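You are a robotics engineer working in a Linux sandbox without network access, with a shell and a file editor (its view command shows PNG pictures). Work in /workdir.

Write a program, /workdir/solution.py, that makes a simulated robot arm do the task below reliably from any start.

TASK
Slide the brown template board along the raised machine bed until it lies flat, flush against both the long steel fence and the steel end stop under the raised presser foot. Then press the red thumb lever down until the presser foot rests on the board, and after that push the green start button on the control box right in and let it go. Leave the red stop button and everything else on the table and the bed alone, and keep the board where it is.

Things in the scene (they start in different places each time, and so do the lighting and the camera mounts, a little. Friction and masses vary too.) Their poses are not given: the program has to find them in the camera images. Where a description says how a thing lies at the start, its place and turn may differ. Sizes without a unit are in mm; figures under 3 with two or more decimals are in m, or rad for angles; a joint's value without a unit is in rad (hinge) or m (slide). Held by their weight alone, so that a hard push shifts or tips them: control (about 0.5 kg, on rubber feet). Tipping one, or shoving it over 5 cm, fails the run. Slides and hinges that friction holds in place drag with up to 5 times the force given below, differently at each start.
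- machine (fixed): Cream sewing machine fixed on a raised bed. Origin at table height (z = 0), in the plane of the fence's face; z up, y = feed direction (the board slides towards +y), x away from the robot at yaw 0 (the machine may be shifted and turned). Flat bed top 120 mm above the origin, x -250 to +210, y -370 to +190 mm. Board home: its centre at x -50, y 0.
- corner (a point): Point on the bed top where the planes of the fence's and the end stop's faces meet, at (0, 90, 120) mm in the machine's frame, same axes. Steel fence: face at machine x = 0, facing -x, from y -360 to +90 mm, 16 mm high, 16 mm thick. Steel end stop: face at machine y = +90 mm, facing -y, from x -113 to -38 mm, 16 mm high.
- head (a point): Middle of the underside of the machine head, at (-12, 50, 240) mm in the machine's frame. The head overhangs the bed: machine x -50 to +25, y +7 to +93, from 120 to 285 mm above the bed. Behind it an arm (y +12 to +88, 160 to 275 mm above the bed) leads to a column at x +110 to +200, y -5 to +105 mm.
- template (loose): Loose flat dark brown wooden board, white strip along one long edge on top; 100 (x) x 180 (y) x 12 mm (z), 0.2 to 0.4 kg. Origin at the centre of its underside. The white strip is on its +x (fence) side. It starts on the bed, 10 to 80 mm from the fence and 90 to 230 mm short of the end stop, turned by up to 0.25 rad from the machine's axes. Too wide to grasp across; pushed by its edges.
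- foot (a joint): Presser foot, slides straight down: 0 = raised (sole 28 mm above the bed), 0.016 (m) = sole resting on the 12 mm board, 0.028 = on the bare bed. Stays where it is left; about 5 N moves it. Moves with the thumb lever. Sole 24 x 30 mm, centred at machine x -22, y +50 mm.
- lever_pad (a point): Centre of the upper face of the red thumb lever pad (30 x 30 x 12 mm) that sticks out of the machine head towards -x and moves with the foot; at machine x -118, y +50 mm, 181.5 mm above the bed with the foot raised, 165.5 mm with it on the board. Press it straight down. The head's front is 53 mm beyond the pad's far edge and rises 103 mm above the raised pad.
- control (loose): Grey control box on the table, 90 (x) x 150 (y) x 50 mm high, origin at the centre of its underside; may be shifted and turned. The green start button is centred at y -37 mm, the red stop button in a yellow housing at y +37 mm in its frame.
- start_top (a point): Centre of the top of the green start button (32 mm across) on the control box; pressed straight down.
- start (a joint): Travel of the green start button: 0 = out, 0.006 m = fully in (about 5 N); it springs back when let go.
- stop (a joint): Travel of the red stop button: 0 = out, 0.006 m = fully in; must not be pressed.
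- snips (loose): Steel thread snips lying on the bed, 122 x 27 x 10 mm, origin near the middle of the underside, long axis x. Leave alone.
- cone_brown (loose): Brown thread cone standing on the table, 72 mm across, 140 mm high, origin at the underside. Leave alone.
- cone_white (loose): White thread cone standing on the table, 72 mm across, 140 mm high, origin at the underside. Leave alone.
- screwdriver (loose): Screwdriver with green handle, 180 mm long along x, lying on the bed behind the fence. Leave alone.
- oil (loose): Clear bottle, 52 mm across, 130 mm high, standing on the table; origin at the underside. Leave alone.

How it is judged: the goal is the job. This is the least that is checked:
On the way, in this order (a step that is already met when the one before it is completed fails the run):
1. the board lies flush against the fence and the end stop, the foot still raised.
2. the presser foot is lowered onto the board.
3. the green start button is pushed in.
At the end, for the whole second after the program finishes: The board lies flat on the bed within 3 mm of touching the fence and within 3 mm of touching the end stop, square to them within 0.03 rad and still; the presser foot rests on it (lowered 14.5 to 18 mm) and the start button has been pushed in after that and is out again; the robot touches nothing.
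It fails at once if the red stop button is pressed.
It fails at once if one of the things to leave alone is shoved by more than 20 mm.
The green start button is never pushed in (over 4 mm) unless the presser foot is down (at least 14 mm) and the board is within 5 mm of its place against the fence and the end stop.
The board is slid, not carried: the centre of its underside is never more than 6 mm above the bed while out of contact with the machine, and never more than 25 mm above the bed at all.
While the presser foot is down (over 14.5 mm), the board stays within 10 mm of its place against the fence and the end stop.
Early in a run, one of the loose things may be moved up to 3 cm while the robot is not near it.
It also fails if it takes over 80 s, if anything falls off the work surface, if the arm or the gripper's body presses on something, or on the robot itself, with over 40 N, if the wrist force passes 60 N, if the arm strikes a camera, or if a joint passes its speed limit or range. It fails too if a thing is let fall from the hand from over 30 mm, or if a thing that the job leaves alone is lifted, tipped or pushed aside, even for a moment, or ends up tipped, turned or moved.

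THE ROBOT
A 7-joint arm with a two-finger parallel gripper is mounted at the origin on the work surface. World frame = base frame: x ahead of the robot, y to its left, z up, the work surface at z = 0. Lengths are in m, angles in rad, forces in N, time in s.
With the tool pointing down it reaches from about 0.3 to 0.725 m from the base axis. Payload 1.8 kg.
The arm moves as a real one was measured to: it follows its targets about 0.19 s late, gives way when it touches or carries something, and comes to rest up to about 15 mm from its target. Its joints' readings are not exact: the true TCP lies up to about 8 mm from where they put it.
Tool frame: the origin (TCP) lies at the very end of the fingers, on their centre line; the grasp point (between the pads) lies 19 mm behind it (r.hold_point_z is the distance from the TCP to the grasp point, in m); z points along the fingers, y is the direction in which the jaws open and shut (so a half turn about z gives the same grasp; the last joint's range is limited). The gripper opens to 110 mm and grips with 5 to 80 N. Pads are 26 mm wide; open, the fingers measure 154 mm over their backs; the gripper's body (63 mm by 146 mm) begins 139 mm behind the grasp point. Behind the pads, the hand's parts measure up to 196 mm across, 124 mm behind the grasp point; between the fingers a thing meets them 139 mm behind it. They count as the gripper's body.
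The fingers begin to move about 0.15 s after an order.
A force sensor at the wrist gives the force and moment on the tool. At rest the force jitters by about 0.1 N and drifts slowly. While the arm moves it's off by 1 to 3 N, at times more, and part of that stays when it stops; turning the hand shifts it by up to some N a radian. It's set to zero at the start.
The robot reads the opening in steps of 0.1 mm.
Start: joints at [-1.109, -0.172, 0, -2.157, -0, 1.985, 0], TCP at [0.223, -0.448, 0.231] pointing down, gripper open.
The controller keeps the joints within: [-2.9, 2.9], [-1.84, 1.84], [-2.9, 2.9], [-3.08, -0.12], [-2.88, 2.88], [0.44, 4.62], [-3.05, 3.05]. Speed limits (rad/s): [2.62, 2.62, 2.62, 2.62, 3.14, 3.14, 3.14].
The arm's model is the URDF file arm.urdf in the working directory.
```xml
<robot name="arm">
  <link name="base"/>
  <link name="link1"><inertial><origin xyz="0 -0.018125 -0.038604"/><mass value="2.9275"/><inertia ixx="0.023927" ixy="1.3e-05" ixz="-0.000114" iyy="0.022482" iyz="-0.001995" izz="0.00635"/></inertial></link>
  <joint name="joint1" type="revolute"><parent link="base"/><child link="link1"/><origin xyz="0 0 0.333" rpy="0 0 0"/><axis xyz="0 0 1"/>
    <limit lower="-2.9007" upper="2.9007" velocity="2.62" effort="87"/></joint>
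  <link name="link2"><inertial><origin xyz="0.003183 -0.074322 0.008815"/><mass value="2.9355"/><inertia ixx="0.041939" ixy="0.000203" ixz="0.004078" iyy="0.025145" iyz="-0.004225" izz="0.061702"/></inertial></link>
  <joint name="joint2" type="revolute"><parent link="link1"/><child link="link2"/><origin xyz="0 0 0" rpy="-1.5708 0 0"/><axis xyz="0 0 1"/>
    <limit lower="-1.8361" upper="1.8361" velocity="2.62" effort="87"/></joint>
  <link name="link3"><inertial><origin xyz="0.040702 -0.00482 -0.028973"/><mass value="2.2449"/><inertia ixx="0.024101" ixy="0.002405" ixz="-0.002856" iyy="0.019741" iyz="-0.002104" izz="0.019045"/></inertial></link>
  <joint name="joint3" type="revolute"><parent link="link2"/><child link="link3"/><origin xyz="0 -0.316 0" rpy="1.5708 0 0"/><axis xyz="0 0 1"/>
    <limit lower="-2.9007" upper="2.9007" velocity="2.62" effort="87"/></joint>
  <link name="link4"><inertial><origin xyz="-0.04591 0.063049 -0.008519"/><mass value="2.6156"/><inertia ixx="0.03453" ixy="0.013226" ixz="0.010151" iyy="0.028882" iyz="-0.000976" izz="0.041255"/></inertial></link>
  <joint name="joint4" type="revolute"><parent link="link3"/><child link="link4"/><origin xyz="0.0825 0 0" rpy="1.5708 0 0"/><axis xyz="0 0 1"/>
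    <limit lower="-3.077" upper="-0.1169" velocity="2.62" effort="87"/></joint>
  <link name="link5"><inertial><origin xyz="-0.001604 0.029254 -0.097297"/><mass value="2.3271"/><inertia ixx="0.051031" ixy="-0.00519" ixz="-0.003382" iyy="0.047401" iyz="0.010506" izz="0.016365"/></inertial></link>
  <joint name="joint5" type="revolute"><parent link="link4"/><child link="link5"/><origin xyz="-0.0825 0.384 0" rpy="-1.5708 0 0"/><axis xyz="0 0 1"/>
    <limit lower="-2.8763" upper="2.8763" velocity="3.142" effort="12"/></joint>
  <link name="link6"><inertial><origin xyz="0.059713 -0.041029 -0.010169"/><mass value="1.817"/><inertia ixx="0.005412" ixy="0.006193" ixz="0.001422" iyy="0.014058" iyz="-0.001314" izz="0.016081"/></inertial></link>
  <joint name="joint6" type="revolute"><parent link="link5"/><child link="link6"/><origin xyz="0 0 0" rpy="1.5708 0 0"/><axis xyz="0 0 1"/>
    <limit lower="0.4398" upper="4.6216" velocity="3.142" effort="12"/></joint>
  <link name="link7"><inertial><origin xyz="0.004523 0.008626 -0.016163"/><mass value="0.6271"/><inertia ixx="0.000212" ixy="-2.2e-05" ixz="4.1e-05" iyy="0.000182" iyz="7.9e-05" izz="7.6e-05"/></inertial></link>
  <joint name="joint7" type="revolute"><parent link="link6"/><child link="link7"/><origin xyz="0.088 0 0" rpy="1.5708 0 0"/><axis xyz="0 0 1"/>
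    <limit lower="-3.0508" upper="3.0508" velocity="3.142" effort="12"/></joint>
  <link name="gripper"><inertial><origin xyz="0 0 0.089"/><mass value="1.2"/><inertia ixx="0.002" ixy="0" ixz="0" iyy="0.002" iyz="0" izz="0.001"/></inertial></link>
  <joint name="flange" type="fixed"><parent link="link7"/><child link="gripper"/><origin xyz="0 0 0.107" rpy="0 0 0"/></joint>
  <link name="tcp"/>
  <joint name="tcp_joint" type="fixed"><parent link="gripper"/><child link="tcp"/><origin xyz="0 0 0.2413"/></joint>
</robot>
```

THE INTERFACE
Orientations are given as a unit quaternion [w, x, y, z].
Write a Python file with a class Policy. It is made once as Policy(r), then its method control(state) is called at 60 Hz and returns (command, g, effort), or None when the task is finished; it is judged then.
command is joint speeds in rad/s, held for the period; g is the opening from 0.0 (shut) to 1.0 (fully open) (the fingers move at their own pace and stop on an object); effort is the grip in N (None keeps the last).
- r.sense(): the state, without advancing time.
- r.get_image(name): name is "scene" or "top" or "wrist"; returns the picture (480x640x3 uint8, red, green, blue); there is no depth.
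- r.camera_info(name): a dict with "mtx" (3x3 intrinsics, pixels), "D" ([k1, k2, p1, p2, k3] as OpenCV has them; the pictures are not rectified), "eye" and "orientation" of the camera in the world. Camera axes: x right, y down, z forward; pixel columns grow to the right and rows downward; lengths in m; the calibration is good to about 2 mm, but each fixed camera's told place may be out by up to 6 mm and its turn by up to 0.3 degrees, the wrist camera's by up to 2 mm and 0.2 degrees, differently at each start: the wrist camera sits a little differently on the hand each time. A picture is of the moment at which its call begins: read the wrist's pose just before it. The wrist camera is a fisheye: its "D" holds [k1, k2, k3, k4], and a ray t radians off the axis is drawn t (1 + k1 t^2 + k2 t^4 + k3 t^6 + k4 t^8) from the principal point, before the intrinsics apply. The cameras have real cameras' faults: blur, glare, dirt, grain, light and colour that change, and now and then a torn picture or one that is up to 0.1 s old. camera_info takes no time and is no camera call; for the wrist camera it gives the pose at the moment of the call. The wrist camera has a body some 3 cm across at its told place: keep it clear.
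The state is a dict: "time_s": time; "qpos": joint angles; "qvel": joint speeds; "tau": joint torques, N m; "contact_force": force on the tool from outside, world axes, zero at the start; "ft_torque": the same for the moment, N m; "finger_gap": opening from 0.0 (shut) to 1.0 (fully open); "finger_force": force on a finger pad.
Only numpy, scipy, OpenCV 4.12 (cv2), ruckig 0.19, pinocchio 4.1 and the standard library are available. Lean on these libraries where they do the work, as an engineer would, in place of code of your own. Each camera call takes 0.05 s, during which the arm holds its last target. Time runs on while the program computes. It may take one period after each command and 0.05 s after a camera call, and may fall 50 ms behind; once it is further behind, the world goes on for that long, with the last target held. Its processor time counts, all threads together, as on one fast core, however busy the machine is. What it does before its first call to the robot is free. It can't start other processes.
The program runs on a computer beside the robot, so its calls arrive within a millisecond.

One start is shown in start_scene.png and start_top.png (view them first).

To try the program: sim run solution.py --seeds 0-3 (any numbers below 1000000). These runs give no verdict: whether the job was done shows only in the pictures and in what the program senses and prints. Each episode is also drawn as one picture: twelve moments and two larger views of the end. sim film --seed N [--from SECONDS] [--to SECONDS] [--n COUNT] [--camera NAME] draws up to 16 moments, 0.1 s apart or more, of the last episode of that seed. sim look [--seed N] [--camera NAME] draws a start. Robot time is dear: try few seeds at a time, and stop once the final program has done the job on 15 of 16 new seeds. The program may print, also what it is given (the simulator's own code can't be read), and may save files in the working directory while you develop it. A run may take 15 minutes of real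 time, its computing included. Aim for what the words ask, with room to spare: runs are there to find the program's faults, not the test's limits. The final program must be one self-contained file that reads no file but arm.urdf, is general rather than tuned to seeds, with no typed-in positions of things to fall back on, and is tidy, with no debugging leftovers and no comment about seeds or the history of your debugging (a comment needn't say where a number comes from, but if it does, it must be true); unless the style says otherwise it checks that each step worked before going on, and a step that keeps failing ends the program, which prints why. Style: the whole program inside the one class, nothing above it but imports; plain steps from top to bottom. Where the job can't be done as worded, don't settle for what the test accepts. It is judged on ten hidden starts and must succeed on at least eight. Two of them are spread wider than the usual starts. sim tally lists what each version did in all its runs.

View /workdir/start_scene.png

View /workdir/start_top.png

```bash
cd /workdir; ls -la; sim --help; sim run --help; sim look --help; sim film --help; nproc; python3 --version
```

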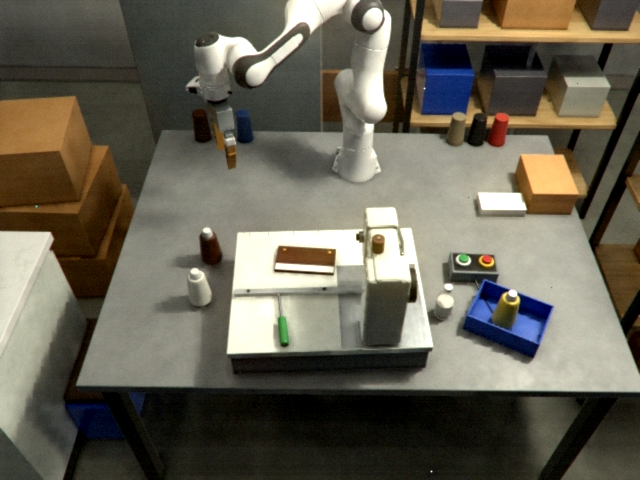

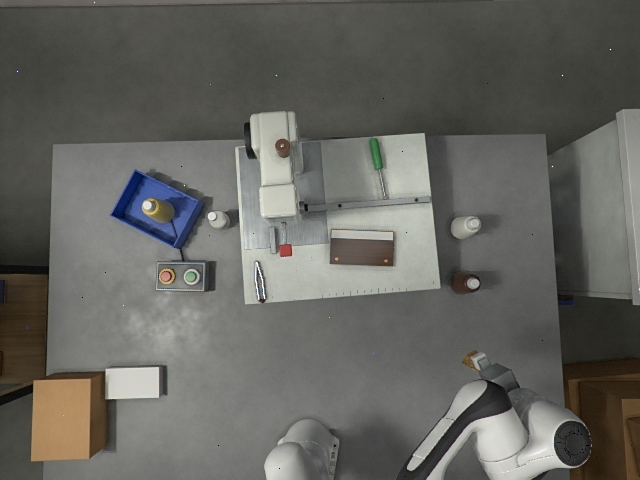

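```text
total 808
drwxr-xr-x  3 agent agent   4096 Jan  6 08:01 .
drwxr-xr-x 23 root  root    4096 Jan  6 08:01 ..
-rw-r--r--  1 agent agent   3548 Jan  1  1970 arm.urdf
drwxr-xr-x  2 agent agent   4096 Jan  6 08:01 pics
-rw-r--r--  1 agent agent 448606 Jan  1  1970 start_scene.png
-rw-r--r--  1 agent agent 359870 Jan  1  1970 start_top.png
usage: sim [-h] {run,look,film,tally} ...

positional arguments:
  {run,look,film,tally}

options:
  -h, --help            show this help message and exit
usage: sim run [-h] [--seeds SEEDS] [--film] program

positional arguments:
  program

options:
  -h, --help     show this help message and exit
  --seeds SEEDS
  --film
usage: sim look [-h] [--seed SEED] [--camera CAMERA]

options:
  -h, --help       show this help message and exit
  --seed SEED
  --camera CAMERA
usage: sim film [-h] [--seed SEED] [--from START] [--to STOP] [--n N]
                [--camera CAMERA]

options:
  -h, --help       show this help message and exit
  --seed SEED
  --from START
  --to STOP
  --n N
  --camera CAMERA
4
Python 3.13.15
```

```bash
cd /workdir; mkdir -p d; cat > probe.py <<'E'
import numpy as np, cv2, pickle, time
class Policy:
    def __init__(s,r):
        s.r=r
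        print([a for a in dir(r) if not a.startswith('_')])
        print(r.sense())
        out={}
        for n in ['scene','top','wrist']:
            out[n]=(r.camera_info(n),[r.get_image(n) for i in range(3)])
            print(n,out[n][0])
        pickle.dump(out,open('d/probe_%d.pkl'%int(time.time()*1000),'wb'))
    def control(s,st): return None
E
sim run probe.py --seeds 0; ls d pics; sim look --seed 1 --camera top;  sim look --seed 2 --camera top; sim look --seed 3 --camera wrist; python3 -c "import cv2,pinocchio,ruckig,scipy,matplotlib"
```

```text
seed 0: ran (1.75 s)
  peaks (forces smoothed over 0.04 s; joint_speed as a share of its limit): {'wrist_N': 0.05, 'joint_speed': 0.0}
  printed:
    ['PlanningError', 'camera_info', 'get_image', 'hold_point_z', 'sense']
    {'time_s': 0.0, 'qpos': array([-1.10900373e+00, -1.72301650e-01,  5.25651941e-04, -2.15573324e+00,
           -7.84171432e-08,  1.98535406e+00,  7.04994253e-06]), 'qvel': array([-0.00069634, -0.00055487, -0.00052154,  0.00030254,  0.00045464,
            0.00101795,  0.00027967]), 'tau': array([ -0.1163117 , -26.72438769,  -0.23984954,  24.90502469,
             0.73265492,   2.57393414,   0.03815977]), 'contact_force': array([0., 0., 0.]), 'ft_torque': array([-0.00238163, -0.00154053, -0.00358236]), 'finger_force': 0.0, 'finger_gap': 0.9995294117647059}
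    scene {'mtx': array([[605.06666667,   0.        , 336.3       ],
           [  0.        , 605.06666667, 253.76666667],
           [  0.        ,   0.        ,   1.        ]]), 'D': array([-0.0024,  0.    ,  0.    ,  0.    ,  0.    ]), 'eye': array([ 1.79168128, -0.0702822 ,  1.50266741]), 'orientation': array([-0.25467451,  0.65986817,  0.66100469, -0.25057472])}
    top {'mtx': array([[431.4       ,   0.        , 329.14666667],
           [  0.        , 430.93333333, 240.1       ],
           [  0.        ,   0.        ,   1.        ]]), 'D': array([-5.457e-02,  6.415e-02,  2.800e-04, -1.000e-05, -2.073e-02]), 'eye': array([ 0.50000933, -0.07764347,  1.32068858]), 'orientation': array([ 0.03791758, -0.70348593,  0.70859133, -0.03959967])}
    wrist {'mtx': array([[246.508,   0.   , 308.144],
           [  0.   , 246.572, 253.012],
           [  0.   ,   0.   ,   1.   ]]), 'D': array([-0.02361,  0.00321, -0.00162, -0.00013]), 'eye': array([ 0.27463666, -0.50487821,  0.45306531]), 'orientation': array([-0.02572173, -0.22775133,  0.96722321,  0.10930228])}
1 run
d:
probe_1799222506679.pkl

pics:
picture: /workdir/pics/look_1.png
picture: /workdir/pics/look_2.png
picture: /workdir/pics/look_3.png
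Traceback (most recent call last):
  File "<string>", line 1, in <module>
    import cv2,pinocchio,ruckig,scipy,matplotlib
ModuleNotFoundError: No module named 'matplotlib'
```

```bash
cd /workdir; python3 -c "
import pickle,cv2,glob,numpy as np
o=pickle.load(open(glob.glob('d/probe*')[0],'rb'))
t=o['top'][1][0][...,::-1]
cv2.imwrite('d/a.png',cv2.resize(t[90:330,130:470],None,fx=4,fy=4,interpolation=cv2.INTER_CUBIC))
t=o['scene'][1][0][...,::-1]
cv2.imwrite('d/b.png',cv2.resize(t[180:400,190:530],None,fx=4,fy=4,interpolation=cv2.INTER_CUBIC))
"
```

View /workdir/d/a.png

View /workdir/d/b.png

View /workdir/pics/look_1.png

View /workdir/pics/look_2.png

View /workdir/pics/look_3.png

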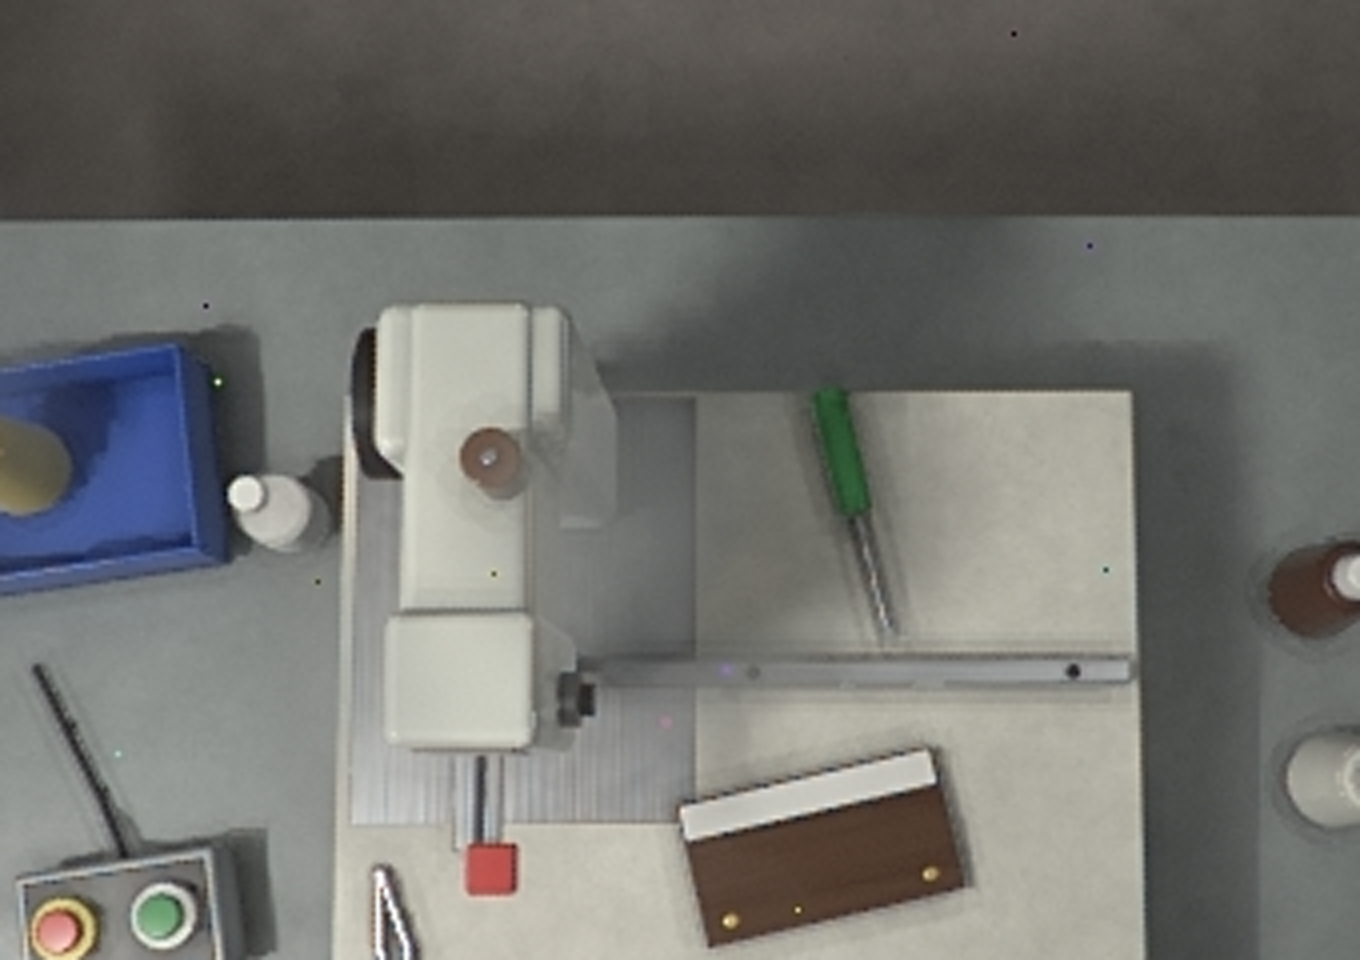

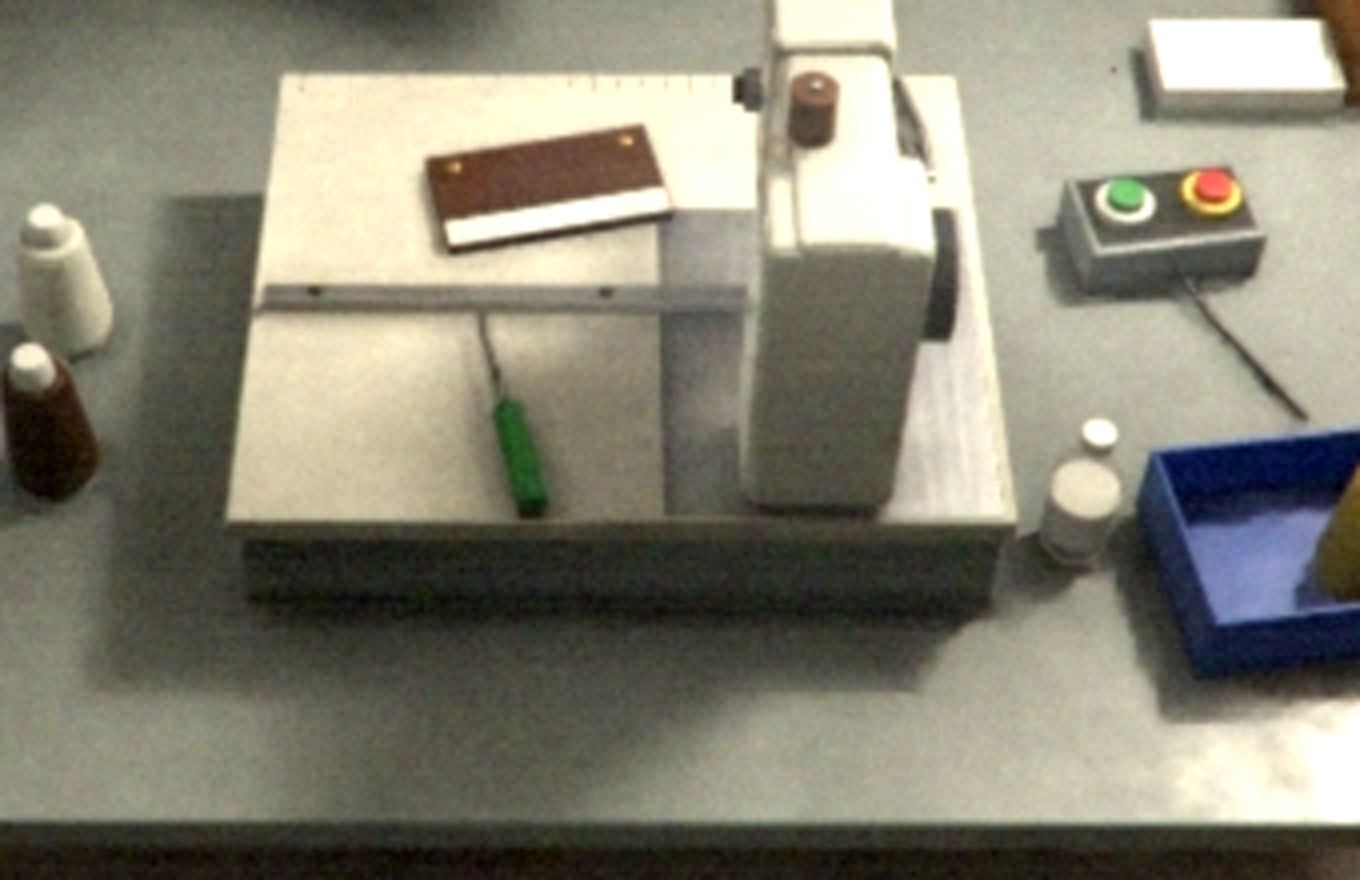

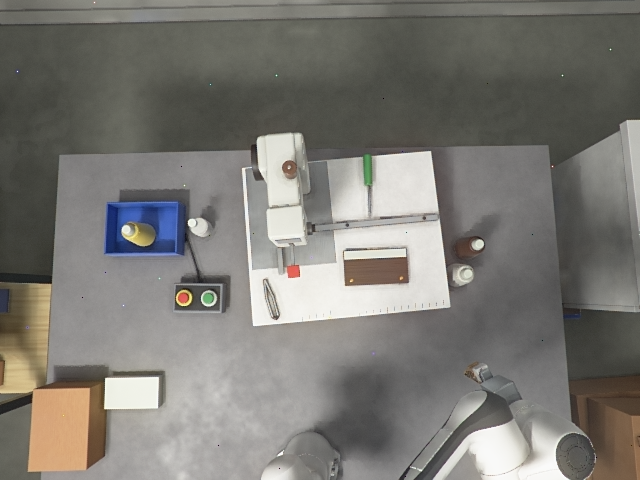

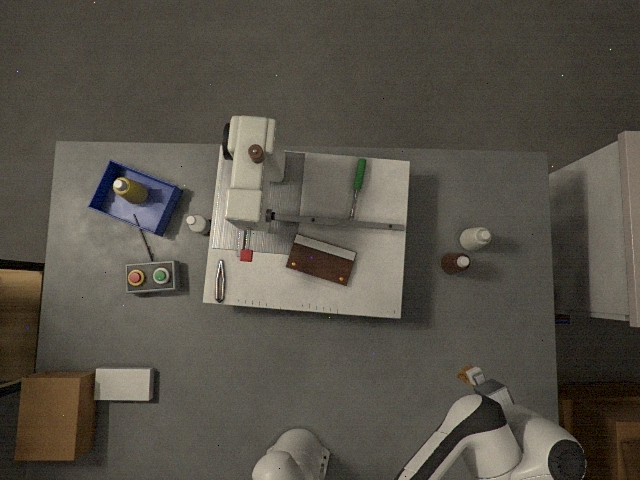

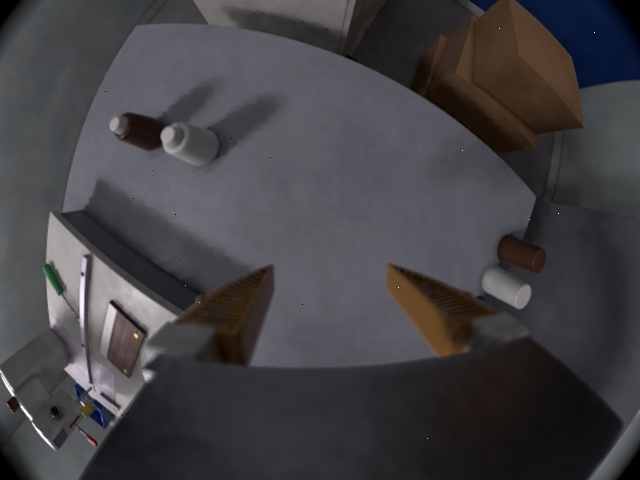

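```bash
cd /workdir; cat > probe2.py <<'E'
import numpy as np, cv2, pickle, time, pinocchio as pin
from scipy.spatial.transform import Rotation as Rot
class Policy:
    def __init__(s,r):
        s.m=pin.buildModelFromUrdf('arm.urdf'); s.d=s.m.createData(); s.f=s.m.getFrameId('tcp')
        s.r=r; s.st=r.sense(); s.q=s.st['qpos'].copy(); s.g=0.; s.log=[]; s.pics=[]; s.gen=s.job()
    def fk(s,q):
        pin.framesForwardKinematics(s.m,s.d,q); return s.d.oMf[s.f].copy()
    def control(s,st):
        s.st=st
        return next(s.gen,None)
    def step(s,p,yaw):
        R=Rot.from_euler('xz',[np.pi,yaw]).as_matrix(); q=s.q.copy()
        for i in range(2):
            T=s.fk(q); J=pin.computeFrameJacobian(s.m,s.d,q,s.f,pin.LOCAL_WORLD_ALIGNED)
            e=np.r_[p-T.translation,pin.log3(R@T.rotation.T)]
            k=[0,1,3,4,5,6]
            q[k]+=np.linalg.solve(J[:,k],e)
        v=(q-s.q)*60; s.q=q
        s.log.append((s.st,q,p.copy(),s.fk(s.st['qpos']).translation))
        yield v,s.g,20
    def move(s,p,yaw,T,w=1.0):
        p=np.array(p,float)
        for t in np.linspace(0,1,int(T*60)):
            a=t**3*(10-15*t+6*t*t)
            yield from s.step(s.p+a*(p-s.p),s.yaw+a*(yaw-s.yaw))
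        s.p,s.yaw=p,yaw
        for i in range(int(w*60)): yield from s.step(p,yaw)
        print(p,np.round(1000*(s.fk(s.st['qpos']).translation-p),1),s.st['contact_force'].round(1))
    def pic(s,n):
        s.pics.append((n,s.r.camera_info(n),s.r.sense()['qpos'],s.r.get_image(n)))
    def job(s):
        T=s.fk(s.q); s.p=T.translation.copy(); s.yaw=np.arctan2(T.rotation[1,0],T.rotation[0,0])
        s.pic('top'); s.pic('top'); s.pic('scene')
        yield from s.move([.42,-.2,.26],0,1.8); s.pic('wrist')
        yield from s.move([.48,-.2,.20],-np.pi/2,1.8); s.pic('wrist'); s.pic('scene')
        yield from s.move([.36,-.1,.36],0,1.8); s.pic('wrist'); s.pic('scene')
        yield from s.move([.38,.08,.40],0,1.2); s.pic('wrist')
        pickle.dump((s.log,s.pics),open('d/p2_%d.pkl'%int(time.time()*1000),'wb'))
E
sim run probe2.py --seeds 1-3; ls d pics
```

```text
seed 1: ran (12.35 s)
  peaks (forces smoothed over 0.04 s; joint_speed as a share of its limit): {'wrist_N': 1.52, 'joint_speed': 0.53}
  printed:
    [ 0.42 -0.2   0.26] [ 4.2 -1.8 -2.3] [ 1.   3.  -0.2]
    [ 0.48 -0.2   0.2 ] [-6.1  1.5 -0.6] [-1.1 -0.4  0.1]
    [ 0.36 -0.1   0.36] [ 9.8 -4.   1.1] [1.2 2.9 0.1]
    [0.38 0.08 0.4 ] [ 6.5 -1.2 -3.5] [ 1.2  2.9 -0. ]
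seed 2: ran (12.35 s)
  peaks (forces smoothed over 0.04 s; joint_speed as a share of its limit): {'wrist_N': 1.51, 'joint_speed': 0.53}
  printed:
    [ 0.42 -0.2   0.26] [ 4.2 -1.8 -2.3] [-0.2  0.9  0.1]
    [ 0.48 -0.2   0.2 ] [-6.1  1.5 -0.6] [-0.3 -0.5  0. ]
    [ 0.36 -0.1   0.36] [ 9.8 -4.   1.1] [0.  0.9 0. ]
    [0.38 0.08 0.4 ] [ 6.5 -1.2 -3.5] [-0.1  1.  -0.1]
seed 3: ran (12.35 s)
  peaks (forces smoothed over 0.04 s; joint_speed as a share of its limit): {'wrist_N': 1.52, 'joint_speed': 0.53}
  printed:
    [ 0.42 -0.2   0.26] [ 4.2 -1.8 -2.3] [-1.   0.2 -0.3]
    [ 0.48 -0.2   0.2 ] [-6.1  1.5 -0.6] [ 0.2 -0.3 -0.4]
    [ 0.36 -0.1   0.36] [ 9.8 -4.   1.1] [-1.   0.  -0.3]
    [0.38 0.08 0.4 ] [ 6.5 -1.2 -3.5] [-1.   0.1 -0.3]
seed 1 drawn, picture: /workdir/pics/film_4_1.png
seed 2 drawn, picture: /workdir/pics/film_4_2.png
seed 3 drawn, picture: /workdir/pics/film_4_3.png
3 run
d:
a.png
b.png
p2_1799222626157.pkl
p2_1799222626199.pkl
p2_1799222626311.pkl
probe_1799222506679.pkl

pics:
film_4_1.png
film_4_2.png
film_4_3.png
look_1.png
look_2.png
look_3.png
```

```bash
cd /workdir; python3 -c "
import pickle,cv2,glob,numpy as np,pinocchio as pin
from scipy.spatial.transform import Rotation as Rot
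np.set_printoptions(precision=4,suppress=True,linewidth=200)
m=pin.buildModelFromUrdf('arm.urdf');d=m.createData()
rows=[]
for f in sorted(glob.glob('d/p2*')):
    log,pics=pickle.load(open(f,'rb'))
    w=[p for p in pics if p[0]=='wrist']
    rows.append(np.hstack([p[3][...,::-1] for p in w]))
    for n,ci,q,im in w:
        pin.framesForwardKinematics(m,d,q);T=d.oMf[m.getFrameId('tcp')]
        print(T.rotation.T@(ci['eye']-T.translation),Rot.from_matrix(T.rotation.T@Rot.from_quat(ci['orientation'],scalar_first=True).as_matrix()).as_rotvec())
cv2.imwrite('d/a.png',np.vstack([rows[0][:,:1280],rows[0][:,1280:]]))
cv2.imwrite('d/b.png',np.vstack([rows[1][:,:1280],rows[2][:,:1280]]))
for st,q,p,x in log[::10]: print(round(st['time_s'],2),(st['qpos']-q)*1000,(x-p)*1000,st['contact_force'].round(1))
"
```

View /workdir/d/a.png

View /workdir/d/b.png

View /workdir/pics/film_4_1.png

```text
[ 0.0742 -0.0206 -0.221 ] [-0.1781 -0.1783  1.5632]
[ 0.0742 -0.0206 -0.221 ] [-0.1781 -0.1783  1.5632]
[ 0.0742 -0.0206 -0.221 ] [-0.1781 -0.1783  1.5632]
[ 0.0742 -0.0206 -0.221 ] [-0.1781 -0.1783  1.5632]
[ 0.0742 -0.0206 -0.221 ] [-0.1781 -0.1783  1.5632]
[ 0.0742 -0.0206 -0.221 ] [-0.1781 -0.1783  1.5632]
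[ 0.0742 -0.0206 -0.221 ] [-0.1781 -0.1783  1.5632]
[ 0.0742 -0.0206 -0.221 ] [-0.1781 -0.1783  1.5632]
[ 0.0742 -0.0206 -0.221 ] [-0.1781 -0.1783  1.5632]
[ 0.0742 -0.0206 -0.221 ] [-0.1781 -0.1783  1.5632]
[ 0.0742 -0.0206 -0.221 ] [-0.1781 -0.1783  1.5632]
[ 0.0742 -0.0206 -0.221 ] [-0.1781 -0.1783  1.5632]
0.0 [ 0.0497 -1.9213  0.     -2.5001 -0.087   2.5047  0.0845] [0. 0. 0.] [0. 0. 0.]
0.32 [-4.0031  1.0478  0.0103  0.1764 -0.084   2.8101  3.8644] [-1.3826 -1.7527 -0.1923] [-0.  -0.   0.1]
0.48 [-27.278   17.962    1.4724  15.126   -0.1012   4.7652  25.6297] [ -8.5637 -11.5235  -1.3557] [-0.3  0.   0.1]
0.65 [-64.7887  51.6171   2.9637  43.693   -0.1148   9.9277  57.1994] [-18.2888 -29.7173  -3.8383] [-0.7 -0.4 -0.8]
0.82 [-104.4581   84.4104    4.9919   68.1015   -0.1352   19.4051   83.844 ] [-25.417  -49.3567  -6.8685] [-0.6 -0.4 -0.6]
0.98 [-136.4533   91.3482    8.9964   67.8848   -0.1585   27.3153  102.1695] [-28.9413 -60.923   -8.6442] [ 0.7 -0.6 -0.3]
1.15 [-151.1066   71.6291   13.8161   47.991    -0.1655   28.0675  110.5199] [-28.7331 -62.1646  -8.0164] [-0.5 -0.1 -1.5]
1.32 [-142.6987   40.1264   17.1759   20.6469   -0.1618   27.0752  108.8928] [-24.7283 -55.1652  -6.2731] [1.3 1.6 1.3]
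1.48 [-113.6417   14.5213   18.0361   -1.5369   -0.1602   27.8078   97.0025] [-17.4349 -42.2964  -4.9734] [2.2 3.1 0.8]
1.65 [-74.0871   0.5275  18.051  -18.4781  -0.1531  32.5018  75.6727] [ -9.405  -25.4802  -6.1841] [ 1.1  4.5 -0.5]
1.82 [-36.4761  -5.1012  18.0457 -22.4011  -0.1576  33.8886  49.9839] [-1.3246 -9.8592 -5.3103] [1.8 4.2 0.4]
1.98 [-15.0044  -5.6273  18.0557 -17.8205  -0.1496  31.7141  29.5605] [ 4.1348 -1.2956 -3.0561] [1.3 3.5 0.3]
2.15 [-12.8226  -5.6247  17.3298 -16.1156  -0.1514  30.862   19.3492] [ 4.7951 -0.8131 -2.3118] [ 1.1  3.1 -0.1]
2.32 [-12.8181  -5.6185  14.99   -16.111   -0.1531  30.7096  15.0627] [ 4.3221 -1.6926 -2.322 ] [1.2 3.  0. ]
2.48 [-12.8282  -5.627   14.6007 -16.1006  -0.1529  30.6818  14.1625] [ 4.2445 -1.845  -2.3149] [ 1.1  3.1 -0.2]
2.65 [-12.8296  -5.6207  14.5958 -16.0997  -0.1546  30.6784  14.0262] [ 4.2419 -1.8473 -2.3178] [ 1.  3. -0.]
2.82 [-12.8286  -5.6218  14.5993 -16.1134  -0.1534  30.6685  14.0024] [ 4.2349 -1.8415 -2.3248] [ 1.   2.9 -0.1]
3.03 [-12.833   -5.6328  14.6056 -16.1105  -0.1537  30.6577  13.8979] [ 4.2335 -1.8402 -2.3192] [ 1.1  3.1 -0.1]
3.2 [-13.4751  -7.887   14.6017 -16.4807  -0.1525  28.7808  -5.2648] [ 3.5299 -1.8378 -1.6117] [ 1.1  3.1 -0.1]
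3.37 [-16.26   -17.0924  14.124  -18.1457  -0.1447  20.7482 -84.9425] [ 0.3795 -2.0078  1.1874] [0.8 3.  0. ]
3.53 [ -21.5329  -31.759    13.5613  -21.1505   -0.1342    5.1134 -188.62  ] [-5.7401 -2.139   5.3047] [-0.   2.7 -0. ]
3.7 [ -25.9876  -46.4107   13.5579  -23.3063   -0.1284  -16.8175 -281.8371] [-13.1463  -1.079    9.4793] [ 0.9  1.9 -0.5]
3.87 [ -27.1578  -56.8405   13.5543  -24.8458   -0.104   -35.0381 -344.8826] [-18.6762   0.6745  12.583 ] [ 0.5  1.8 -0.6]
4.03 [ -26.3219  -60.1751   13.5562  -28.0275   -0.0869  -36.1171 -365.0327] [-19.5124   1.2595  13.1953] [ 0.7  2.  -0.5]
4.2 [ -24.3589  -55.6295   13.5531  -29.1872   -0.0661  -31.8605 -338.4182] [-18.4164   1.6452  11.3542] [ 0.3  0.  -0. ]
4.37 [ -21.6107  -44.7325   13.5554  -26.5108   -0.0499  -25.8425 -270.808 ] [-15.8568   1.9398   8.0827] [ 0.8 -0.4  1.4]
4.53 [ -18.5882  -30.0506   13.5585  -20.4675   -0.0462  -19.6196 -178.4216] [-12.3684   2.1019   4.1904] [ 0.1 -0.2  0.1]
4.7 [-16.097  -15.6219  13.5591 -13.1966  -0.0392 -14.6911 -87.8907] [-8.9556  2.0698  0.6625] [-0.3 -1.  -0.7]
4.87 [-15.0871  -7.1474  13.5618  -7.8349  -0.048  -13.0879 -34.5759] [-7.0182  1.8381 -1.0657] [-0.8 -0.4 -0.2]
5.03 [-15.0807  -5.804   13.5586  -5.9657  -0.0408 -13.0789 -19.8838] [-6.3916  1.5837 -0.8922] [-1.1 -0.6  0.1]
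5.2 [-15.077   -5.8047  13.5549  -5.3398  -0.0506 -13.0815 -16.4399] [-6.1298  1.4718 -0.6033] [-1.1 -0.3  0.1]
5.37 [-15.0804  -5.8006  13.5608  -5.2911  -0.0467 -13.0918 -15.6199] [-6.1123  1.4669 -0.5838] [-1.  -0.3  0.2]
5.53 [-15.0794  -5.7987  13.5609  -5.3     -0.0443 -13.0823 -15.4336] [-6.1127  1.4684 -0.588 ] [-1.  -0.4  0.2]
5.7 [-15.0787  -5.7994  13.5552  -5.3029  -0.0423 -13.0832 -15.3892] [-6.1149  1.4672 -0.5891] [-1.  -0.4  0.1]
5.97 [-15.1328  -5.5185  13.5617  -5.186   -0.0452 -12.9125 -14.6441] [-6.0552  1.4146 -0.6657] [-1.2 -0.3  0.1]
6.13 [-16.6895   4.6844  13.5591  -1.0577  -0.0496  -6.828   11.6467] [-3.9176 -0.3504 -3.4965] [-1.  -0.3  0.1]
6.3 [-20.1841  38.9401  13.5641  12.7551  -0.0678  14.4085  94.2067] [  4.0145  -5.552  -12.7391] [-1.1 -0.6 -0.4]
6.47 [-24.6032  92.5693  13.5594  33.294   -0.103   54.7729 187.7675] [ 19.1885 -13.9784 -26.2471] [-0.4 -0.8 -1.2]
6.63 [-30.6227 139.1135  13.5531  53.3913  -0.1416  82.5567 266.917 ] [ 32.2001 -21.782  -35.5807] [ 0.2 -1.  -0.7]
6.8 [-35.9897 160.2462  13.5628  62.232   -0.1894  91.6806 315.8461] [ 38.8433 -25.9508 -37.327 ] [-0.4  0.4 -2.1]
6.97 [-38.8691 153.3348  13.5601  54.0948  -0.2209  92.4799 324.3595] [ 39.3814 -26.0513 -33.9818] [-0.8  1.3  0.8]
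7.13 [-38.2928 126.9521  13.5572  39.3821  -0.2447  82.9731 291.0517] [ 34.9971 -22.8253 -27.0783] [0.3 2.8 1.1]
7.3 [-33.8027  91.7895  13.5574  27.4492  -0.2626  64.3352 223.9739] [ 27.6764 -17.4964 -17.8815] [ 0.8  0.8 -0.2]
7.47 [-26.1876  56.62    13.561   19.9126  -0.2688  42.1794 140.04  ] [ 19.2916 -11.3247  -8.6395] [1.4 2.1 1.6]
7.63 [-18.4886  30.4472  13.5635  17.7174  -0.2773  22.8243  64.147 ] [12.601  -6.1745 -1.0956] [0.4 2.9 0.4]
7.8 [-15.1043  20.8498  13.553   17.6983  -0.275   15.4899  25.2837] [10.2474 -4.1528  1.9267] [0.7 2.9 0.7]
7.97 [-14.9635  20.764   13.5499  16.7713  -0.2725  15.4239  14.6703] [ 9.9835 -4.0259  1.509 ] [1.4 2.8 0. ]
8.13 [-14.9682  20.764   13.5567  16.0451  -0.2759  15.4263  12.1354] [ 9.7849 -3.9732  1.161 ] [1.2 2.9 0. ]
8.3 [-14.9693  20.7645  13.5561  16.0148  -0.2623  15.4217  11.5387] [ 9.7762 -3.9667  1.1458] [1.2 2.8 0.2]
8.47 [-14.9668  20.7649  13.5561  16.0134  -0.2727  15.4207  11.3975] [ 9.7748 -3.969   1.1449] [1.2 2.8 0.1]
8.63 [-14.9651  20.7655  13.5571  16.0115  -0.2765  15.4196  11.3676] [ 9.7738 -3.9691  1.1437] [1.1 2.8 0.2]
8.9 [-17.5025  21.1118  13.554   15.7302  -0.2749  16.0639   8.8193] [ 9.6696 -4.9243  0.9374] [1.3 2.9 0.2]
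9.07 [-51.6437  25.2614  13.5509  11.1337  -0.2793  24.7965 -26.7706] [  8.3395 -17.699   -2.0236] [1.1 2.4 0.1]
9.23 [-118.2912   28.2733   13.555    -5.0224   -0.2813   41.5304 -107.6889] [  5.8369 -41.9882  -9.3265] [1.4 1.5 0.2]
9.4 [-169.0401   12.6052   13.555   -35.7754   -0.2826   53.7559 -164.7648] [  3.5592 -59.56   -16.932 ] [ 0.7  2.  -1.2]
9.57 [-167.9818  -16.4063   13.6143  -61.0401   -0.2613   53.6034 -167.8385] [  2.9502 -58.8296 -17.8997] [1.6 3.4 0.4]
9.73 [-120.3868  -41.122    14.2767  -69.3149   -0.2541   47.7477 -123.2925] [  1.5875 -41.2629 -12.7158] [1.6 3.6 0.5]
9.9 [-56.6535 -36.6965  14.3043 -50.8806  -0.2481  39.6054 -61.1211] [  1.7357 -16.8063  -6.2236] [0.8 4.  0.3]
10.07 [-18.8461 -17.3499  14.3014 -27.8529  -0.2444  34.0417 -22.435 ] [ 4.0687 -1.3491 -3.2839] [1.5 4.  0.3]
10.23 [-15.4533  -6.5396  13.255  -19.3423  -0.2441  32.1558 -17.3867] [ 6.0096  0.0302 -3.6533] [1.3 3.  0.3]
10.4 [-15.4482  -4.0093  10.1562 -17.5518  -0.2484  31.1717 -17.3843] [ 6.5087 -1.0515 -3.8851] [ 1.3  2.9 -0.1]
10.57 [-15.457   -4.0127   9.6872 -16.7952  -0.2426  30.3434 -17.3945] [ 6.4498 -1.2432 -3.601 ] [ 1.1  3.  -0. ]
10.73 [-15.4505  -4.0063   9.6831 -16.5065  -0.2434  30.171  -17.3935] [ 6.4629 -1.2391 -3.4825] [1.2 2.9 0.1]
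10.9 [-15.4489  -4.007    9.6861 -16.501   -0.2568  30.1546 -17.3872] [ 6.4592 -1.2429 -3.4811] [1.2 3.  0.1]
```

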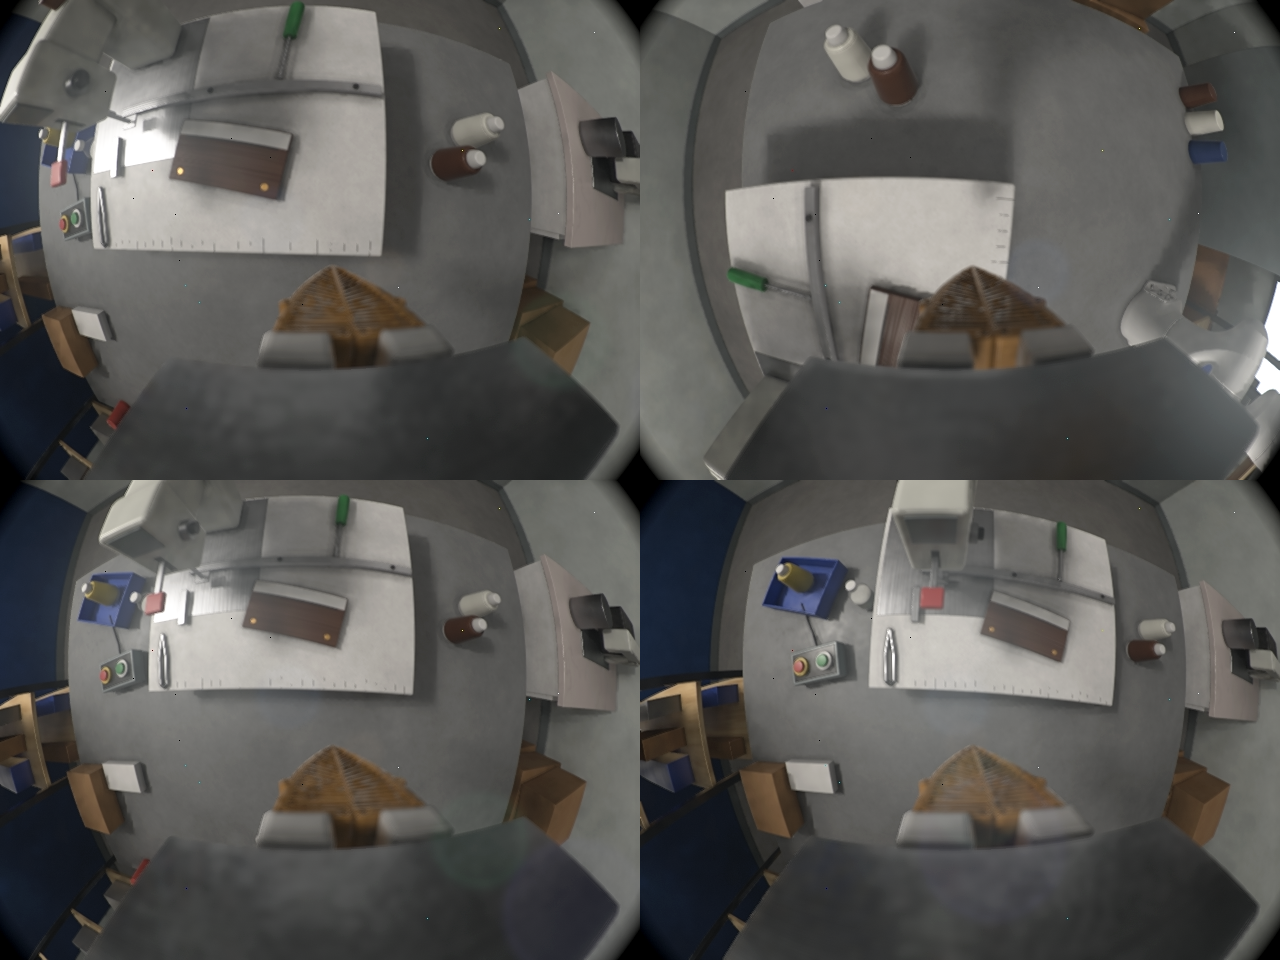

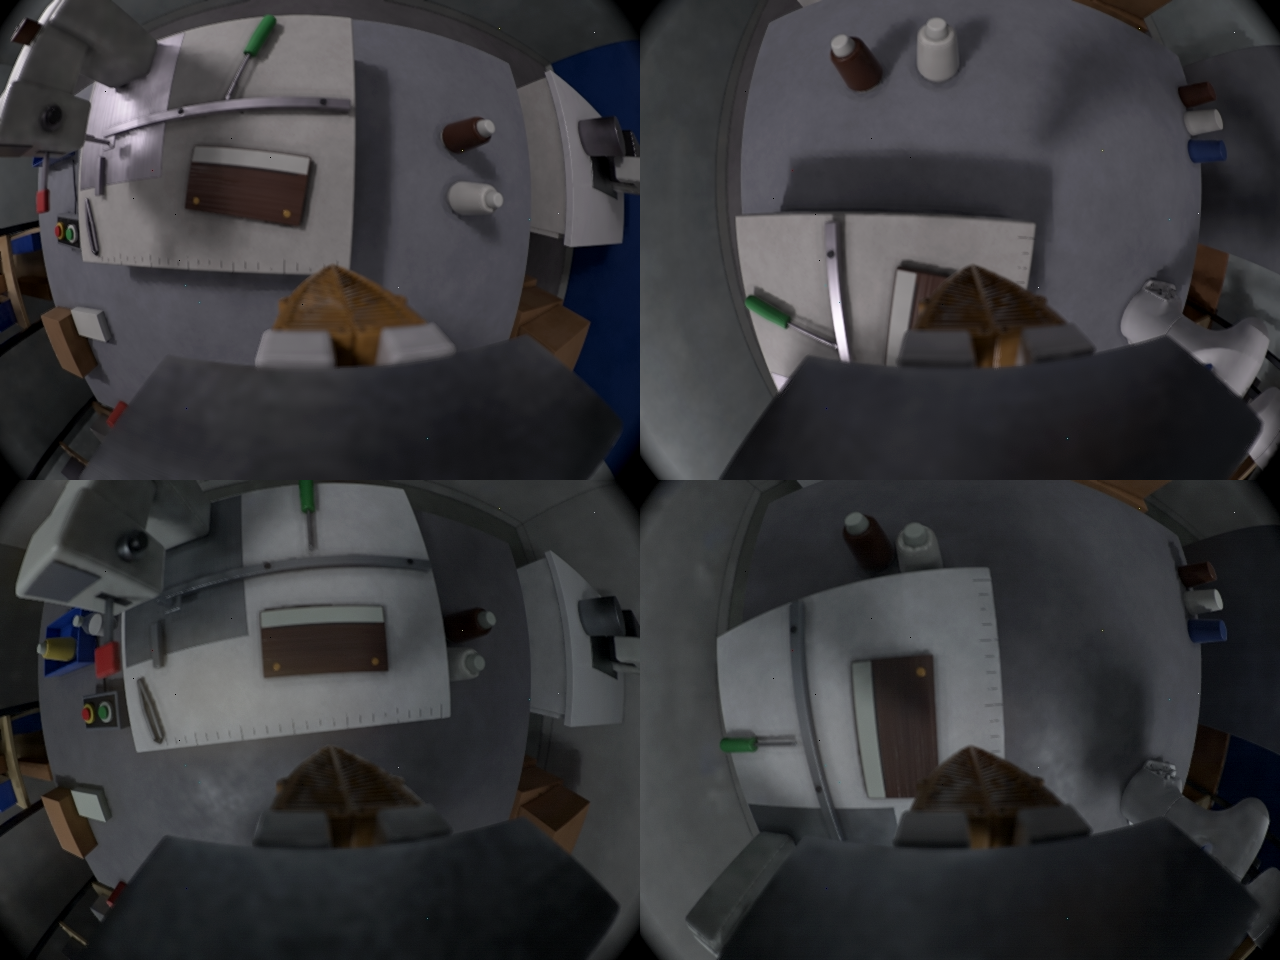

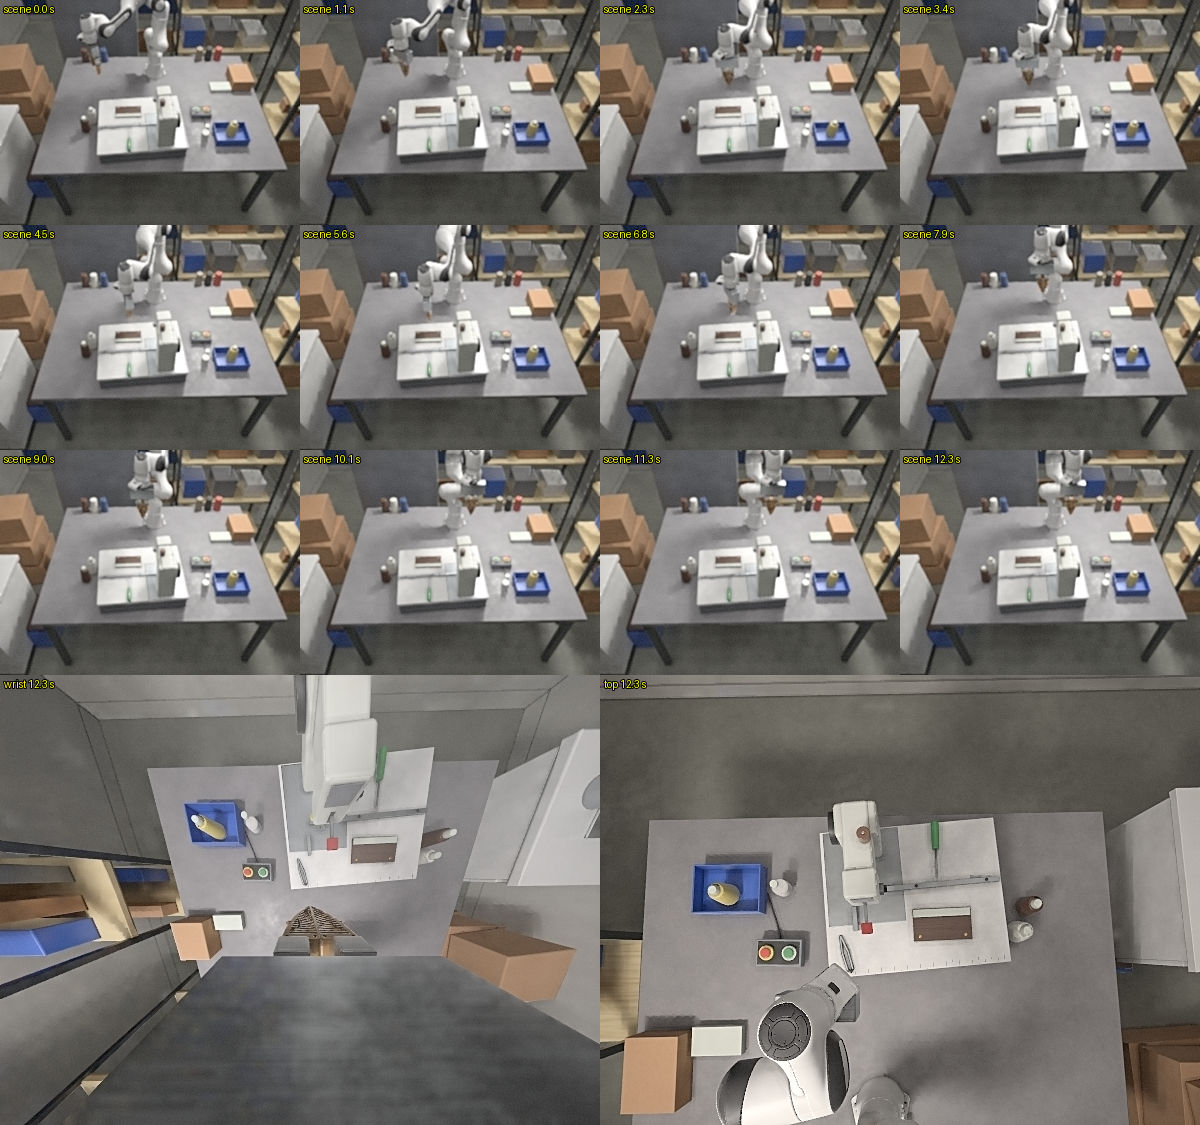

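```bash
cd /workdir; cat > ident.py <<'E'
import pickle,cv2,glob,numpy as np,pinocchio as pin
np.set_printoptions(precision=3,suppress=True,linewidth=200)
m=pin.buildModelFromUrdf('arm.urdf');d=m.createData()
log,pics=pickle.load(open(sorted(glob.glob('d/p2*'))[0],'rb'))
t=np.array([l[0]['time_s'] for l in log]);q=np.array([l[0]['qpos'] for l in log]);v=np.array([l[0]['qvel'] for l in log]);tau=np.array([l[0]['tau'] for l in log]);qt=np.array([l[1] for l in log])
g=np.array([pin.computeGeneralizedGravity(m,d,x).copy() for x in q])
for j in range(7):
  for dl in range(1,7):
    e=np.roll(qt[:,j],dl)-q[:,j]
    A=np.c_[e,-v[:,j],np.ones(len(e))][10:]; b=(tau-g)[10:,j]
    c,res=np.linalg.lstsq(A,b)[:2]
    a=np.gradient(v[:,j],t)
    mv=np.abs(v[:,j])>.01; mv[:10]=0
    if mv.sum()>10:
      B=np.c_[v[:,j],np.sign(v[:,j]),a,np.ones(len(e))][mv]
      c2,r2=np.linalg.lstsq(B,e[mv])[:2]
    print(j,dl,c,np.sqrt(res/len(b)),c2*1000,np.sqrt(r2/mv.sum())*1000)
print(q[150:160]-q[150]); print(v[150:160])
E
python3 ident.py
```

```text
0 1 [58.801  9.808 -0.316] [0.259] [171.162   8.07   16.387   8.07 ] []
0 2 [67.936 10.402 -0.435] [0.281] [157.194   7.79   13.761   7.79 ] []
0 3 [78.132 10.857 -0.568] [0.315] [142.803   7.549  11.327   7.549] []
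0 4 [88.39  10.988 -0.701] [0.364] [128.02    7.346   9.098   7.346] []
0 5 [96.341 10.519 -0.8  ] [0.428] [112.877   7.178   7.084   7.178] []
0 6 [97.979  9.162 -0.809] [0.502] [97.409  7.041  5.297  7.041] []
1 1 [51.046 10.267 -0.131] [0.424] [217.19   16.958  30.46   -9.286] [4.18]
1 2 [54.978 10.618 -0.117] [0.416] [204.462  16.671  27.094  -9.217] [3.725]
1 3 [58.778 10.808 -0.104] [0.418] [191.43   16.38   23.843  -9.14 ] [3.445]
1 4 [62.215 10.783 -0.093] [0.43] [178.108  16.083  20.718  -9.056] [3.337]
1 5 [65.021 10.499 -0.084] [0.454] [164.51   15.78   17.733  -8.966] [3.375]
1 6 [66.929  9.924 -0.079] [0.488] [150.653  15.471  14.9    -8.87 ] [3.52]
2 1 [117.213 -40.882   0.967] [0.516] [-297.971    8.037   26.242  -10.862] [3.518]
2 2 [117.213 -40.882   0.967] [0.516] [-297.971    8.037   26.242  -10.862] [3.518]
2 3 [117.213 -40.882   0.967] [0.516] [-297.971    8.037   26.242  -10.862] [3.518]
2 4 [117.213 -40.882   0.967] [0.516] [-297.971    8.037   26.242  -10.862] [3.518]
2 5 [117.213 -40.882   0.967] [0.516] [-297.971    8.037   26.242  -10.862] [3.518]
2 6 [117.213 -40.882   0.967] [0.516] [-297.971    8.037   26.242  -10.862] [3.518]
3 1 [29.56   4.978 -0.068] [0.494] [214.756  23.897  16.714 -11.261] [6.741]
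3 2 [30.551  4.973 -0.063] [0.486] [201.106  24.034  13.063 -11.525] [6.659]
3 3 [31.357  4.848 -0.058] [0.479] [186.546  24.17    9.507 -11.751] [6.594]
3 4 [31.969  4.604 -0.055] [0.473] [171.12   24.302   6.068 -11.94 ] [6.541]
3 5 [32.384  4.249 -0.052] [0.469] [154.879  24.427   2.767 -12.093] [6.496]
3 6 [32.615  3.798 -0.05 ] [0.466] [137.884  24.544  -0.376 -12.209] [6.456]
4 1 [374.925 -45.099   0.048] [0.142] [137.884  24.544  -0.376 -12.209] [inf]
4 2 [385.514 -44.867   0.046] [0.142] [137.884  24.544  -0.376 -12.209] [inf]
4 3 [395.763 -44.653   0.044] [0.141] [137.884  24.544  -0.376 -12.209] [inf]
4 4 [405.656 -44.458   0.043] [0.141] [137.884  24.544  -0.376 -12.209] [inf]
4 5 [415.179 -44.283   0.041] [0.141] [137.884  24.544  -0.376 -12.209] [inf]
4 6 [424.321 -44.128   0.04 ] [0.141] [137.884  24.544  -0.376 -12.209] [inf]
5 1 [33.993  3.64  -0.077] [0.277] [113.31   21.121  10.324  -6.668] [6.241]
5 2 [34.775  3.242 -0.07 ] [0.264] [98.294 21.02   8.638 -6.595] [6.252]
5 3 [35.359  2.784 -0.066] [0.254] [83.116 20.902  7.096 -6.53 ] [6.277]
5 4 [35.763  2.278 -0.063] [0.248] [67.802 20.766  5.703 -6.472] [6.314]
5 5 [36.009  1.736 -0.063] [0.246] [52.376 20.61   4.465 -6.422] [6.363]
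5 6 [36.122  1.168 -0.064] [0.246] [36.864 20.432  3.386 -6.378] [6.423]
6 1 [ 9.342  1.547 -0.035] [0.194] [190.459  17.567  12.569  -0.38 ] [5.262]
6 2 [11.981  1.905 -0.031] [0.172] [175.132  17.057   9.649  -0.41 ] [5.152]
6 3 [15.067  2.255 -0.027] [0.145] [159.491  16.665   6.947  -0.431] [5.123]
6 4 [18.039  2.485 -0.023] [0.117] [143.561  16.382   4.471  -0.443] [5.139]
6 5 [19.943  2.462 -0.02 ] [0.104] [127.368  16.198   2.231  -0.449] [5.175]
6 6 [20.104  2.153 -0.019] [0.117] [110.938  16.104   0.233  -0.448] [5.215]
[[ 0.  0.  0.  0.  0.  0.  0.]
 [ 0. -0. -0.  0. -0.  0.  0.]
 [ 0. -0. -0. -0. -0.  0. -0.]
 [ 0. -0.  0. -0. -0. -0. -0.]
 [ 0. -0. -0.  0. -0.  0. -0.]
 [ 0. -0.  0.  0. -0.  0. -0.]
 [-0.  0.  0. -0. -0.  0. -0.]
 [ 0. -0.  0. -0.  0.  0. -0.]
 [ 0. -0.  0.  0. -0.  0. -0.]
 [ 0. -0.  0.  0. -0.  0. -0.]]
[[-0.    -0.     0.    -0.     0.     0.     0.001]
 [ 0.001 -0.    -0.    -0.     0.    -0.    -0.   ]
 [ 0.    -0.     0.     0.001  0.    -0.001 -0.   ]
 [-0.     0.    -0.    -0.    -0.001  0.    -0.   ]
 [ 0.     0.     0.001 -0.     0.001  0.001 -0.001]
 [-0.    -0.     0.     0.001  0.    -0.    -0.   ]
 [ 0.     0.001 -0.001  0.001  0.     0.    -0.   ]
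 [-0.    -0.     0.    -0.001 -0.     0.     0.   ]
 [-0.    -0.    -0.001 -0.     0.001  0.    -0.001]
 [ 0.     0.     0.     0.    -0.     0.    -0.   ]]
/workdir/ident.py:17: RuntimeWarning: divide by zero encountered in divide
  print(j,dl,c,np.sqrt(res/len(b)),c2*1000,np.sqrt(r2/mv.sum())*1000)
```

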